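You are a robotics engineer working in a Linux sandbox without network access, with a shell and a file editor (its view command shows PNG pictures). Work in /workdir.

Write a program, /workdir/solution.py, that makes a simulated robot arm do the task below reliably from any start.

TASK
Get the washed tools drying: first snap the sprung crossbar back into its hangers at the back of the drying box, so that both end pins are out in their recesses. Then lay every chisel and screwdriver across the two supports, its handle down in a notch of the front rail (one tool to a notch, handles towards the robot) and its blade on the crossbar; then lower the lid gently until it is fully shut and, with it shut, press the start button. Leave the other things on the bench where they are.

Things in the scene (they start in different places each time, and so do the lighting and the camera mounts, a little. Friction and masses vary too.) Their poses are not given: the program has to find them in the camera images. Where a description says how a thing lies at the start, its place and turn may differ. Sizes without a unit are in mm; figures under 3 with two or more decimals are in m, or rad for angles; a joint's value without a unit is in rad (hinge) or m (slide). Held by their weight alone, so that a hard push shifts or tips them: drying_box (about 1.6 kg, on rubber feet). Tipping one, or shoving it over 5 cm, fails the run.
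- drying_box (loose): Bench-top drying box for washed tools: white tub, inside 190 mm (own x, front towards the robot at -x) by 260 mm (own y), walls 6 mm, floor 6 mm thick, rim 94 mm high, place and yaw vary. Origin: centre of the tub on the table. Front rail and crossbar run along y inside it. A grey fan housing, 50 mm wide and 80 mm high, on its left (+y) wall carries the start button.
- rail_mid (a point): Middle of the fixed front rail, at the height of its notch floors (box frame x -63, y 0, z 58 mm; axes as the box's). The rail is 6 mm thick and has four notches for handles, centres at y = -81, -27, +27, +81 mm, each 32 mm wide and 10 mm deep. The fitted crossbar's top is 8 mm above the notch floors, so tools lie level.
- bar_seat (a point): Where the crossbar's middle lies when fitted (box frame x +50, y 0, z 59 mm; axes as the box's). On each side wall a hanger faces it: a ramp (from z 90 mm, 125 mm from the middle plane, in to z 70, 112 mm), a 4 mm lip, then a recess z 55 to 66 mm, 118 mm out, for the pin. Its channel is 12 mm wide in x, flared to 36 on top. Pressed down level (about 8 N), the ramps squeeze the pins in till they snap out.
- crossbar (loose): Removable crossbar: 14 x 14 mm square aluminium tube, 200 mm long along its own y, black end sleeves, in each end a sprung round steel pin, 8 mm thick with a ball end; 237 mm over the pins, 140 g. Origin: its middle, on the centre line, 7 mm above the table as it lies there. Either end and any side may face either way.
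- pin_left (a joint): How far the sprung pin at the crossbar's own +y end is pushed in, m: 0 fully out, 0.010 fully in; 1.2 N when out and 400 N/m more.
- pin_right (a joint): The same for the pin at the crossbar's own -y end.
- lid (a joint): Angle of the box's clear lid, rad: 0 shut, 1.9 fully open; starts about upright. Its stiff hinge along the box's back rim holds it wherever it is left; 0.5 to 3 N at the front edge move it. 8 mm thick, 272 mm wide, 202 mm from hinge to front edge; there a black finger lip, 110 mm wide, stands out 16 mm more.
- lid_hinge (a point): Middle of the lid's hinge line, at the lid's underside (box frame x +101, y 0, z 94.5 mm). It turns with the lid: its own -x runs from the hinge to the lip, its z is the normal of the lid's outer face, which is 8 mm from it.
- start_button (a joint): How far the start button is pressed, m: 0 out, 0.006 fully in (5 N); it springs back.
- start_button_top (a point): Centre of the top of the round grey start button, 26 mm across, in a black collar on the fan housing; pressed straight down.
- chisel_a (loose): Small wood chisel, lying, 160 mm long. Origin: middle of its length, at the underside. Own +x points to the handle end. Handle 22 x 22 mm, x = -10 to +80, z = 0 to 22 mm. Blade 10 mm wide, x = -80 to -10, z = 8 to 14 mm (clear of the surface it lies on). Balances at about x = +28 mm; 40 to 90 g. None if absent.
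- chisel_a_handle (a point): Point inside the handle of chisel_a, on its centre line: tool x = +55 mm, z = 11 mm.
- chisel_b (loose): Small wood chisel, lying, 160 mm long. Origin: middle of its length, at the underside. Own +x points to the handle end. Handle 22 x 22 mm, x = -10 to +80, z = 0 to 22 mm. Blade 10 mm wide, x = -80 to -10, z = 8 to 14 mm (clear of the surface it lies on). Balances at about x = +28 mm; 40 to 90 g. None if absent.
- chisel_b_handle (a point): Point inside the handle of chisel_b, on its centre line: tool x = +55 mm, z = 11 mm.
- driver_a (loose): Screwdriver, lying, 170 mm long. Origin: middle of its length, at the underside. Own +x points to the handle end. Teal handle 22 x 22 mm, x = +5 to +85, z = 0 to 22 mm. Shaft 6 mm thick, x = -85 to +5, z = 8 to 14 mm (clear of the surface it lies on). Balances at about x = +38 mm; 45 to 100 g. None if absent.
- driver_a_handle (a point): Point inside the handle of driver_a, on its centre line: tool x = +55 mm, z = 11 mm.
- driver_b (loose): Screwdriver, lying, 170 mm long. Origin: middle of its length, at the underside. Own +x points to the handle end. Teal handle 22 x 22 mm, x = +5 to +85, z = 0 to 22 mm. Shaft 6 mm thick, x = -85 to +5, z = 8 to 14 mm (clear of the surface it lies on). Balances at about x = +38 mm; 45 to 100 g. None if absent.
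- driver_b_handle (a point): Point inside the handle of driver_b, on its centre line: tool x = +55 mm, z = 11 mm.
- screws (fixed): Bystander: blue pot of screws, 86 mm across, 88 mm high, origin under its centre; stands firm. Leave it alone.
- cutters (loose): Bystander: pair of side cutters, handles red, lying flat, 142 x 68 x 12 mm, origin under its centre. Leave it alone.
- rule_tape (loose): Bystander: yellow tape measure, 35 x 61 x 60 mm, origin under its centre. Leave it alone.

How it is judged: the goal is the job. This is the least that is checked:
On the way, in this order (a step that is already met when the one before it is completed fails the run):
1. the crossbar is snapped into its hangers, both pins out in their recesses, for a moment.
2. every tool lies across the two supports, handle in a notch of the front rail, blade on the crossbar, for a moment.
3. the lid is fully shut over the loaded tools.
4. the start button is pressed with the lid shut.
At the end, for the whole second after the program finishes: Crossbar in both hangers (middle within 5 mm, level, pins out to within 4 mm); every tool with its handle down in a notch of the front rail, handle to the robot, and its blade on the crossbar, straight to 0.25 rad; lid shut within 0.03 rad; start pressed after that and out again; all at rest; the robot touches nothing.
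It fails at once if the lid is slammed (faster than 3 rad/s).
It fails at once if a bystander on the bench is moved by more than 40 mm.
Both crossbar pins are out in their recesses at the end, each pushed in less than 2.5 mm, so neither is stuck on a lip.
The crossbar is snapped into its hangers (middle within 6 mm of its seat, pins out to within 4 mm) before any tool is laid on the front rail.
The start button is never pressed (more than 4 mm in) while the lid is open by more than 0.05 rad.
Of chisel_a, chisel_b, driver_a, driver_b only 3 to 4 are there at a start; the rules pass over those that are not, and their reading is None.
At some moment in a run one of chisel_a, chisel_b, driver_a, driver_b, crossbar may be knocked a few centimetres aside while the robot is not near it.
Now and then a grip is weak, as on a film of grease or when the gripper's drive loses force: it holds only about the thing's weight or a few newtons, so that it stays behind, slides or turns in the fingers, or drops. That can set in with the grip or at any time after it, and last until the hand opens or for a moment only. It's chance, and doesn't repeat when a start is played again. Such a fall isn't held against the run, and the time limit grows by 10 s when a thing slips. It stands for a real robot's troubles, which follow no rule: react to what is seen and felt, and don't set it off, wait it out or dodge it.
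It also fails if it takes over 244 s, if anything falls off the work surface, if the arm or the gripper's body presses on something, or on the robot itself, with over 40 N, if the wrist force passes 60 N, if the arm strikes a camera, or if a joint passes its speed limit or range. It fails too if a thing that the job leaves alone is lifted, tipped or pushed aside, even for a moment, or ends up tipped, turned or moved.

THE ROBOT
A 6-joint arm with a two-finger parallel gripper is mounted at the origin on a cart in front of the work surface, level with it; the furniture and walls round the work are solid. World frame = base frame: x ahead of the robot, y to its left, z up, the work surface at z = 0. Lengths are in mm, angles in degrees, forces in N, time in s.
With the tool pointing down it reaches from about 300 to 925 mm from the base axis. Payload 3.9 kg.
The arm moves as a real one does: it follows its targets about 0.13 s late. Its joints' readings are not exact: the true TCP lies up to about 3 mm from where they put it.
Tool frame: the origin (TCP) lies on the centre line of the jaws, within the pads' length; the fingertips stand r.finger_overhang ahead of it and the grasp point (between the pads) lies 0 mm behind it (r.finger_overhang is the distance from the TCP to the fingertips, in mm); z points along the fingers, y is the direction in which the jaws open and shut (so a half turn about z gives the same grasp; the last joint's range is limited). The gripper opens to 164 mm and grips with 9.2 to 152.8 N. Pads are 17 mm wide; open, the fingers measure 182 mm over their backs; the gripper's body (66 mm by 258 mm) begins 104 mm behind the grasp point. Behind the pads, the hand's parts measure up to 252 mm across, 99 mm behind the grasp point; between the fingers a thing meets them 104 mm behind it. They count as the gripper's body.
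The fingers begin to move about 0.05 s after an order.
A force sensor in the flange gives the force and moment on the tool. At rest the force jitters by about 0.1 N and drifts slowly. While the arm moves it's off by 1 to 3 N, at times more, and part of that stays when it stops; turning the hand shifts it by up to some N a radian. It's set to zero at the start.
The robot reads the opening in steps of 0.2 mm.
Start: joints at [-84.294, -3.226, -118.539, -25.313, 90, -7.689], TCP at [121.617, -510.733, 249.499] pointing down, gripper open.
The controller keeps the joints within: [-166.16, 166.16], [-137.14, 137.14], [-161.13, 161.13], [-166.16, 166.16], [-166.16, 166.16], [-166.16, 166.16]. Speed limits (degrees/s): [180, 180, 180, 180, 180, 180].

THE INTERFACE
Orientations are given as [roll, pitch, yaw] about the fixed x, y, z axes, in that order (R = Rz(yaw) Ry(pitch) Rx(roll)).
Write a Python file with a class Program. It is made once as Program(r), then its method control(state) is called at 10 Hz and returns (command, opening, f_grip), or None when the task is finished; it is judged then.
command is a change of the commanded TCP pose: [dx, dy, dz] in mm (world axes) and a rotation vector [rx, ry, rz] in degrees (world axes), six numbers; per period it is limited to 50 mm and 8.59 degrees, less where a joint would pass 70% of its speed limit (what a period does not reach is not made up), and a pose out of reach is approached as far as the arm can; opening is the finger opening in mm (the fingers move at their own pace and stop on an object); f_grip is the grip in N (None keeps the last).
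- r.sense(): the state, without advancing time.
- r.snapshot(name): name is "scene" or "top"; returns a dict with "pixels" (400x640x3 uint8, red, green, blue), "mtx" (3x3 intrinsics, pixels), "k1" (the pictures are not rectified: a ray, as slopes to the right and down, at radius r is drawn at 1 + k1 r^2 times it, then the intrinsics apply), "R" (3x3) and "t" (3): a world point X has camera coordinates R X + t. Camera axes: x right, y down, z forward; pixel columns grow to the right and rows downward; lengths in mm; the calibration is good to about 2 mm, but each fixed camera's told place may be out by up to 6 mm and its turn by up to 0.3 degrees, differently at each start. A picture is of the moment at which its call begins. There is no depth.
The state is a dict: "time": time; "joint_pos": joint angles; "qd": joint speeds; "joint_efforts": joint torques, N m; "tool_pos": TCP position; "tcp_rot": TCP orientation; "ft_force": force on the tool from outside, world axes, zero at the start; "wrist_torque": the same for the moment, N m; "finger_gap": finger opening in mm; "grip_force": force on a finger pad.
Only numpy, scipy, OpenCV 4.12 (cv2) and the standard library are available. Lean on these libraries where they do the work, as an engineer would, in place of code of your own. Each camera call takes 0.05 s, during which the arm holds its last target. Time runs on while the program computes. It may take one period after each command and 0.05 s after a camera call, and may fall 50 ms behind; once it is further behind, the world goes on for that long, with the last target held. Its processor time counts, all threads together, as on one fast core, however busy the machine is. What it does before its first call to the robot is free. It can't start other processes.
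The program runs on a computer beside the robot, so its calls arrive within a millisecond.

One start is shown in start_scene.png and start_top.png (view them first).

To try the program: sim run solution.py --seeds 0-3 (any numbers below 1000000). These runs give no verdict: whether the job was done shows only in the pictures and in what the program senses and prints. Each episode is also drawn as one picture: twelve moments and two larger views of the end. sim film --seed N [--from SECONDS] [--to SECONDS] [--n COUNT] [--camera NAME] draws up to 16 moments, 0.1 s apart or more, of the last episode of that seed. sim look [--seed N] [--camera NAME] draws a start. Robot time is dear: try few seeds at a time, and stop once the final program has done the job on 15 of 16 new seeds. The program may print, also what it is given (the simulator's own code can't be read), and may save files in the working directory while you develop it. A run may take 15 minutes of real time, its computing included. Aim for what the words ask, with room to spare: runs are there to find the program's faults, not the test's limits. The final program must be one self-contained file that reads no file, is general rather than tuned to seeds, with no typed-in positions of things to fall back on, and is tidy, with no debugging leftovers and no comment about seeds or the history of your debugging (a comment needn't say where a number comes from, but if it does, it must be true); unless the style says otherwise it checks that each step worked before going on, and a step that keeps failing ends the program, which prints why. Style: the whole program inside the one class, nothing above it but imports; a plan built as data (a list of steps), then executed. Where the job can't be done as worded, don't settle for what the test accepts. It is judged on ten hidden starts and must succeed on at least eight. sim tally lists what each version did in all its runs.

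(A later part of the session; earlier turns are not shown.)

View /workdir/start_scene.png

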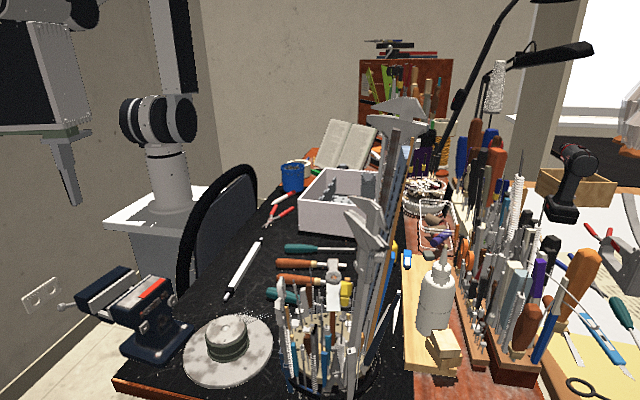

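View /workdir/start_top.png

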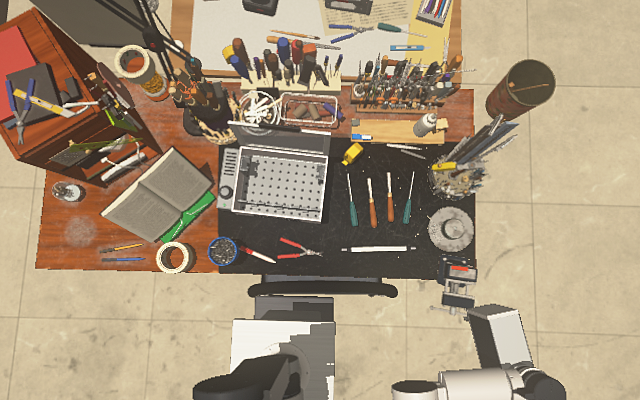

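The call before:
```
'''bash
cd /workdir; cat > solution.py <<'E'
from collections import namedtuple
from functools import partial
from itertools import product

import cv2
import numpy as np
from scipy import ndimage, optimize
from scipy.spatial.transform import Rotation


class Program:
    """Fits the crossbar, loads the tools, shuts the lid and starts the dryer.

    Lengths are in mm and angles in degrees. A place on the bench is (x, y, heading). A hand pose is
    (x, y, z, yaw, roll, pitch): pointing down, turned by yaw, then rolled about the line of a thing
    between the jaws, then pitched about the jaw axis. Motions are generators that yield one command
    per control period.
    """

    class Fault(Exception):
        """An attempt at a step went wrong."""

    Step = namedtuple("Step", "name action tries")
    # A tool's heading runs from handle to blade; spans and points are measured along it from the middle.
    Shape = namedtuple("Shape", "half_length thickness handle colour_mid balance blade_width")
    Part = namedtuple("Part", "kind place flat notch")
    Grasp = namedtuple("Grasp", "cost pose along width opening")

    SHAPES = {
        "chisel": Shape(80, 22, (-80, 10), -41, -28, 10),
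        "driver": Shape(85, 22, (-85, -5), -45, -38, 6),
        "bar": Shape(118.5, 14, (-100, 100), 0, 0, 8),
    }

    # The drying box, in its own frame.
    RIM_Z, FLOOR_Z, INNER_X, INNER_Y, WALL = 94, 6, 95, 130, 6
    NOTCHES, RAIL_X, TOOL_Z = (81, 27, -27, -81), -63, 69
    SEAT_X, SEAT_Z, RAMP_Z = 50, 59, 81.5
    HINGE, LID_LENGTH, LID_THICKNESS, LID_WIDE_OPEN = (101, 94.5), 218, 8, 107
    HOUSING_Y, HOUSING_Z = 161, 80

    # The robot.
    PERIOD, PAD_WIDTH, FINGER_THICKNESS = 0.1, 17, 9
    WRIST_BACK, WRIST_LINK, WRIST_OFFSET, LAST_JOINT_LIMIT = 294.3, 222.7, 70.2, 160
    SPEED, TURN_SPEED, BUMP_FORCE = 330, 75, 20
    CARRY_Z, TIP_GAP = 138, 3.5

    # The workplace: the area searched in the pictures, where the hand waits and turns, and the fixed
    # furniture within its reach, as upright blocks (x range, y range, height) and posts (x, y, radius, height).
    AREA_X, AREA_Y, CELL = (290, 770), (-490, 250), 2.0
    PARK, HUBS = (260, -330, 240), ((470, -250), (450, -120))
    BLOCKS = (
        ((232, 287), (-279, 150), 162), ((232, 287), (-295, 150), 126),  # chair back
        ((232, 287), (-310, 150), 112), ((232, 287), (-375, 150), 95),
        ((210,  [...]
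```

```text
0 btn-44.5 n4 BAR s-40 p-24 r-25 c45 | (0,0,c0,y-7) (0,0,c0,y-7) (12,12,c13,y-7) RELOC 16 (-38, 34.0) [0.2 0.5 0.1 0.2]
1 btn-44.0 n4 BAR s-40 p-12 r-25 c27 | (0,0,c0,y-6) (0,0,c0,y-6) (-10,0,c5,y-6) (0,0,c0,y-6) [0.2 0.4 0.1 0.1]
2 btn-44.0 n4 BAR-RELOC 0 None | (0,0,c0,y6) (0,0,c0,y6) (0,0,c0,y6) (0,0,c0,y6) [0.2 0.4 0.  0.1]
3 btn-44.0 n4 BAR s-40 p12 r25 c27 | (0,0,c0,y1) (0,0,c0,y1) RELOC 4 (-68, 24.0) RELOC 8 (-68, 12.0) [0.2 0.4 0.1 0.3]
4 btn-44.5 n3 BAR s0 p0 r-25 c0 | (0,0,c0,y-6) (0,0,c0,y-6) (0,0,c0,y-6) [0.2 0.4 0.1 0.1]
5 btn-44.0 n4 BAR s-60 p-12 r-25 c37 | (0,0,c0,y-3) (0,0,c0,y-3) (0,0,c0,y-3) RELOC 8 (-68, 12.0) [0.2 0.4 0.1 0.2]
6 btn-43.0 n4 BAR s-40 p-12 r-25 c27 | (0,0,c0,y-1) (0,0,c0,y-1) RELOC 56 (-38, 0.0) RELOC 0 None [0.2 0.4 0.1 0.2]
7 btn-43.5 n4 BAR s-20 p-12 r-25 c17 | (0,0,c0,y-4) (0,0,c0,y-4) (0,-12,c7,y-4) (0,0,c0,y-4) [0.2 0.5 0.1 0.1]
8 btn-44.0 n4 BAR s-40 p12 r25 c27 | (0,0,c0,y4) (0,0,c0,y4) (0,0,c0,y4) (-10,0,c5,y4) [0.2 0.5 0.1 0.1]
9 btn-44.0 n4 BAR s-20 p-12 r-25 c19 | (0,0,c0,y-5) (0,0,c0,y-5) (0,-12,c7,y-5) (0,0,c0,y-5) [0.2 0.5 0.1 0.1]
10 btn-43.0 n4 BAR s-80 p12 r25 c47 | (0,0,c0,y4) (0,0,c0,y4) (-10,-24,c31,y4) (-10,-12,c12,y4) [0.2 0.5 0.1 0.1]
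11 btn-44.5 n4 BAR s-80 p-12 r-25 c47 | (0,0,c0,y-6) (0,0,c0,y-6) (0,0,c0,y-6) (0,0,c0,y-6) [0.2 0.5 0.1 0.1]
100 btn-44.0 n4 BAR s0 p0 r-25 c18 | (0,0,c0,y-7) (0,0,c0,y-7) (0,0,c0,y-7) (0,-12,c7,y-7) [0.2 0.5 0.1 0.1]
101 btn-45.5 n4 BAR s0 p12 r25 c7 | (0,0,c0,y1) (0,0,c0,y1) (0,0,c0,y1) (0,0,c0,y1) [0.2 0.5 0.1 0.1]
102 btn-44.5 n3 BAR s0 p0 r-25 c0 | (0,0,c0,y-4) (0,0,c0,y-4) (0,0,c0,y-4) [0.2 0.4 0.1 0.1]
103 btn-43.5 n4 BAR s-20 p12 r25 c17 | (0,0,c0,y4) (0,0,c0,y4) (0,0,c0,y4) (0,-24,c19,y4) [0.2 0.4 0.1 0.1]
104 btn-45.0 n4 BAR s40 p24 r-25 c34 | (0,0,c0,y-5) (0,0,c0,y-5) (0,0,c0,y-5) (0,-12,c7,y-5) [0.2 0.4 0.1 0.1]
105 btn-43.5 n3 BAR s0 p0 r25 c0 | (0,0,c0,y0) (0,0,c0,y0) RELOC 24 (35, 12.0) [0.2 0.4 0.1 0.1]
106 btn-44.0 n4 BAR s0 p-24 r-25 c15 | (0,0,c0,y-1) (0,0,c0,y-1) RELOC 4 (35, 0.0) RELOC 48 (-28, 0.0) [0.2 0.4 0.1 0.3]
107 btn-43.0 n3 BAR s-20 p12 r25 c17 | (0,12,c7,y3) (0,-12,c7,y3) (0,-12,c7,y3) [0.2 0.4 0.1 0. ]
108 btn-44.0 n4 BAR s80 p24 r-25 c54 | (0,0,c0,y-2) (0,0,c0,y-2) (0,-12,c7,y-2) RELOC 46 (-38, 0.0) [0.2 0.4 0.1 0.2]
109 btn-44.5 n4 BAR s0 p-12 r-25 c7 | (0,0,c0,y-3) (0,0,c0,y-3) (0,-12,c7,y-3) (0,-12,c7,y-3) [0.2 0.4 0.1 0.1]
110 btn-44.5 n4 BAR s-60 p-12 r-25 c37 | (0,0,c0,y-0) (0,0,c0,y-0) (0,0,c0,y-0) (-10,0,c5,y-0) [0.2 0.4 0.1 0.1]
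111 btn-43.5 n3 BAR s-20 p12 r25 c17 | (12,24,c26,y2) (0,0,c0,y2) (0,0,c0,y2) [0.2 0.5 0.1 0. ]
112 btn-44.5 n4 BAR s0 p-12 r-25 c7 | (0,0,c0,y-7) (0,0,c0,y-7) (0,-12,c7,y-7) RELOC 0 None [0.2 0.4 0.1 0.1]
113 btn-43.0 n4 BAR s0 p0 r25 c0 | (0,0,c0,y1) (-10,0,c5,y1) (0,0,c0,y1) RELOC 0 None [0.2 0.4 0.1 0.1]
114 btn-44.0 n4 BAR s-60 p24 r25 c44 | (12,0,c6,y2) (0,-12,c16,y2) (0,0,c0,y2) RELOC 68 (-28, 0.0) [0.2 0.4 0.1 0.2]
115 btn-44.0 n4 BAR s-60 p24 r25 c44 | (0,0,c0,y4) (0,0,c0,y4) (0,0,c0,y4) RELOC 20 (35, 0.0) [0.2 0.5 0.1 0.2]
116 btn-44.0 n4 BAR s-60 p12 r25 c37 | (0,0,c0,y6) (0,0,c0,y6) (0,0,c0,y6) (0,24,c14,y-174) [0.2 0.4 0.1 0.1]
117 btn-44.0 n4 BAR s-40 p-12 r-25 c27 | (0,0,c1,y-2) (0,0,c0,y-2) (0,-24,c14,y-2) RELOC 56 (-38, 0.0) [0.2 0.4 0.1 0.2]
118 btn-44.0 n4 BAR s-40 p-12 r-25 c27 | (0,0,c0,y-4) (0,0,c0,y-4) (0,-24,c14,y-4) RELOC 46 (-38, 0.0) [0.2 0.4 0.1 0.2]
119 btn-43.5 n3 BAR s-60 p-12 r-25 c40 | (0,0,c0,y-5) (-10,-24,c51,y-5) (12,24,c24,y-5) [0.2 0.4 0.1 0. ]
120 btn-44.5 n4 BAR s-60 p12 r25 c37 | (0,0,c0,y2) (0,0,c0,y2) (0,0,c0,y2) (0,0,c0,y2) [0.2 0.5 0.1 0.1]
121 btn-44.5 n4 BAR s-80 p12 r25 c47 | (0,0,c0,y1) (0,0,c0,y1) (0,0,c0,y1) (-10,-24,c19,y1) [0.2 0.5 0.1 0.1]
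122 btn-44.5 n4 BAR s0 p0 r-25 c0 | (0,0,c0,y-4) (0,0,c0,y-4) RELOC 36 (-28, 12.0) RELOC 0 None [0.2 0.5 0.1 0.2]
123 btn-44.0 n4 BAR s-60 p-12 r-25 c37 | (0,0,c0,y-5) (0,0,c0,y-5) (0,0,c0,y-5) (-10,0,c5,y-5) [0.2 0.4 0.1 0.1]
124 btn-44.5 n4 BAR-RELOC 4 (np.int64(80), np.float64(34.0)) | (0,0,c0,y3) (0,0,c0,y3) (0,12,c7,y3) (0,0,c9,y3) [0.2 0.4 0.  0.1]
125 btn-44.5 n4 BAR s-60 p-12 r-25 c37 | (0,0,c0,y-5) (0,0,c0,y-5) (0,0,c0,y-5) (0,0,c0,y-5) [0.2 0.4 0.1 0.1]
126 btn-44.0 n4 BAR s0 p0 r25 c0 | (0,0,c0,y6) (0,0,c0,y6) (0,12,c37,y-174) (0,0,c0,y6) [0.2 0.4 0.1 0.1]
127 btn-44.0 n3 BAR s-20 p12 r25 c17 | (0,0,c0,y5) (-10,0,c5,y5) RELOC 28 (35, 24.0) [0.2 0.4 0.1 0.1]
128 btn-45.0 n4 BAR s0 p-12 r-25 c7 | (0,0,c0,y-2) (0,0,c0,y-2) (0,-12,c7,y-2) RELOC 0 None [0.2 0.4 0.1 0.1]
129 btn-44.5 n4 BAR s-40 p12 r25 c27 | (0,0,c0,y5) (0,0,c0,y5) (0,0,c0,y5) (0,-12,c7,y5) [0.2 0.4 0.1 0.1]
130 btn-45.5 n4 BAR s-20 p-12 r-25 c17 | (0,0,c0,y-2) (0,0,c0,y-2) (-10,0,c5,y-2) RELOC 28 (35, 0.0) [0.2 0.4 0.1 0.2]
131 btn-44.5 n3 BAR s0 p0 r-25 c0 | (0,0,c0,y-5) (0,0,c0,y-5) (0,0,c0,y-5) [0.2 0.4 0.1 0.1]
132 btn-43.5 n4 BAR s80 p-24 r25 c85 | (-10,0,c20,y5) RELOC 40 (-38, 0.0) RELOC 52 (-38, 0.0) RELOC 42 (-28, 0.0) [0.2 0.5 0.1 0.3]
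133 btn-44.0 n4 BAR s-60 p12 r25 c37 | (0,0,c0,y1) (0,0,c0,y1) (-10,-12,c14,y1) (-10,-12,c12,y1) [0.2 0.4 0.1 0.1]
134 btn-43.5 n4 BAR s0 p12 r25 c7 | (0,0,c0,y3) (0,0,c0,y3) (0,0,c0,y3) RELOC 0 None [0.2 0.4 0.1 0.1]
135 btn-43.5 n4 BAR s-20 p12 r25 c17 | (0,0,c0,y7) (0,0,c0,y7) (0,0,c4,y7) (0,0,c0,y7) [0.2 0.4 0.1 0.1]
136 btn-44.5 n3 BAR s-40 p-12 r-25 c27 | (0,0,c0,y-2) (0,0,c0,y-2) (0,-12,c7,y-2) [0.2 0.4 0.1 0.1]
137 btn-43.0 n3 BAR s0 p12 r25 c13 | (0,0,c0,y2) (-10,-24,c39,y2) RELOC 48 (-28, 0.0) [0.2 0.4 0.1 0.1]
138 btn-44.5 n4 BAR s-60 p12 r25 c37 | (0,0,c0,y5) (0,0,c0,y5) (0,0,c0,y5) (0,0,c0,y5) [0.2 0.4 0.1 0.1]
139 btn-44.5 n4 BAR s-20 p-24 r-25 c26 | (0,0,c0,y-6) (0,0,c0,y-6) (0,0,c0,y-6) (0,-12,c7,y-6) [0.2 0.5 0.1 0.1]
140 btn-44.5 n4 BAR s-40 p-24 r-25 c34 | (0,0,c0,y-4) (0,0,c0,y-4) (0,0,c0,y-4) (0,0,c0,y-4) [0.2 0.5 0.1 0.1]
141 btn-44.5 n4 BAR s-20 p-12 r-25 c17 | (0,0,c0,y-4) (0,0,c0,y-4) (0,0,c0,y-4) RELOC 36 (-38, 0.0) [0.2 0.4 0.1 0.2]
142 btn-44.5 n4 BAR s-60 p12 r25 c37 | (0,0,c0,y6) (0,0,c2,y6) (0,-12,c7,y6) RELOC 0 None [0.2 0.4 0.1 0.1]
143 btn-44.0 n4 BAR s-80 p12 r25 c47 | (-10,-12,c27,y1) (0,0,c0,y1) (0,0,c0,y1) RELOC 0 None [0.2 0.4 0.1 0.1]
144 btn-43.5 n4 BAR s-40 p-12 r-25 c27 | (0,0,c0,y-6) (0,0,c0,y-6) (0,-12,c19,y-6) RELOC 12 (-68, 12.0) [0.2 0.4 0.1 0.2]
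145 btn-43.5 n4 BAR s-40 p-12 r-25 c27 | (0,0,c0,y-4) (0,0,c0,y-4) (0,0,c0,y-4) (0,-12,c7,y-4) [0.2 0.5 0.1 0.1]
146 btn-43.5 n4 BAR s-80 p-12 r-25 c72 | (12,0,c6,y-2) (0,0,c0,y-2) (0,0,c8,y-2) (-10,-12,c12,y-2) [0.2 0.5 0.1 0.1]
147 btn-44.5 n3 BAR s-60 p12 r25 c37 | (0,0,c0,y0) (0,0,c0,y0) RELOC 60 (-28, 0.0) [0.2 0.4 0.1 0.1]
148 btn-44.0 n4 BAR s60 p-24 r25 c51 | (0,0,c0,y2) (0,0,c0,y2) (0,24,c14,y2) (0,0,c0,y2) [0.2 0.4 0.1 0.1]
149 btn-45.5 n4 BAR s-40 p12 r25 c27 | (0,0,c0,y3) (0,0,c0,y3) (0,0,c3,y3) (0,-24,c41,y3) [0.2 0.4 0.1 0.1]
150 btn68.5 n4 BAR s-40 p-12 r-25 c27 | (-10,12,c20,y-3) (0,0,c0,y-3) (0,0,c0,y-3) (-10,-24,c47,y-3) [0.2 0.4 0.1 0.1]
151 btn-43.5 n3 BAR s0 p0 r25 c0 | (0,0,c0,y2) (0,0,c0,y2) (0,-12,c7,y2) [0.2 0.4 0.1 0.1]
152 btn-44.0 n3 BAR s-40 p12 r25 c27 | (0,0,c0,y0) RELOC 56 (-28, 0.0) RELOC 46 (-28, 0.0) [0.2 0.4 0.1 0.2]
153 btn-44.0 n4 BAR s-20 p12 r25 c17 | (0,0,c0,y5) (0,0,c0,y5) (0,0,c0,y5) (0,-12,c7,y5) [0.2 0.4 0.1 0.1]
154 btn-43.5 n4 BAR s0 p0 r-25 c0 | (12,0,c6,y-4) (0,0,c0,y-4) (0,24,c14,y-4) (-10,-24,c43,y-4) [0.2 0.4 0.1 0.1]
155 btn-42.5 n3 BAR s0 p12 r25 c11 | (0,0,c0,y2) (0,0,c0,y2) (0,-12,c7,y2) [0.2 0.4 0.1 0. ]
156 btn-43.5 n3 BAR s-40 p-12 r-25 c27 | (0,0,c0,y-6) (0,0,c0,y-6) RELOC 20 (35, 0.0) [0.2 0.4 0.1 0.1]
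157 btn-43.5 n4 BAR s80 p24 r-25 c54 | (0,0,c0,y-4) (0,0,c0,y-4) (0,-12,c10,y-4) RELOC 0 None [0.2 0.4 0.1 0.1]
158 btn-44.5 n4 BAR s-60 p12 r25 c37 | (0,0,c0,y1) (0,-12,c7,y1) RELOC 50 (-28, 0.0) RELOC 0 None [0.2 0.4 0.1 0.2]
159 btn-45.0 n3 BAR s0 p0 r-25 c0 | (0,0,c1,y-3) (0,0,c0,y-3) (-10,0,c5,y-3) [0.2 0.4 0.1 0.1]
```

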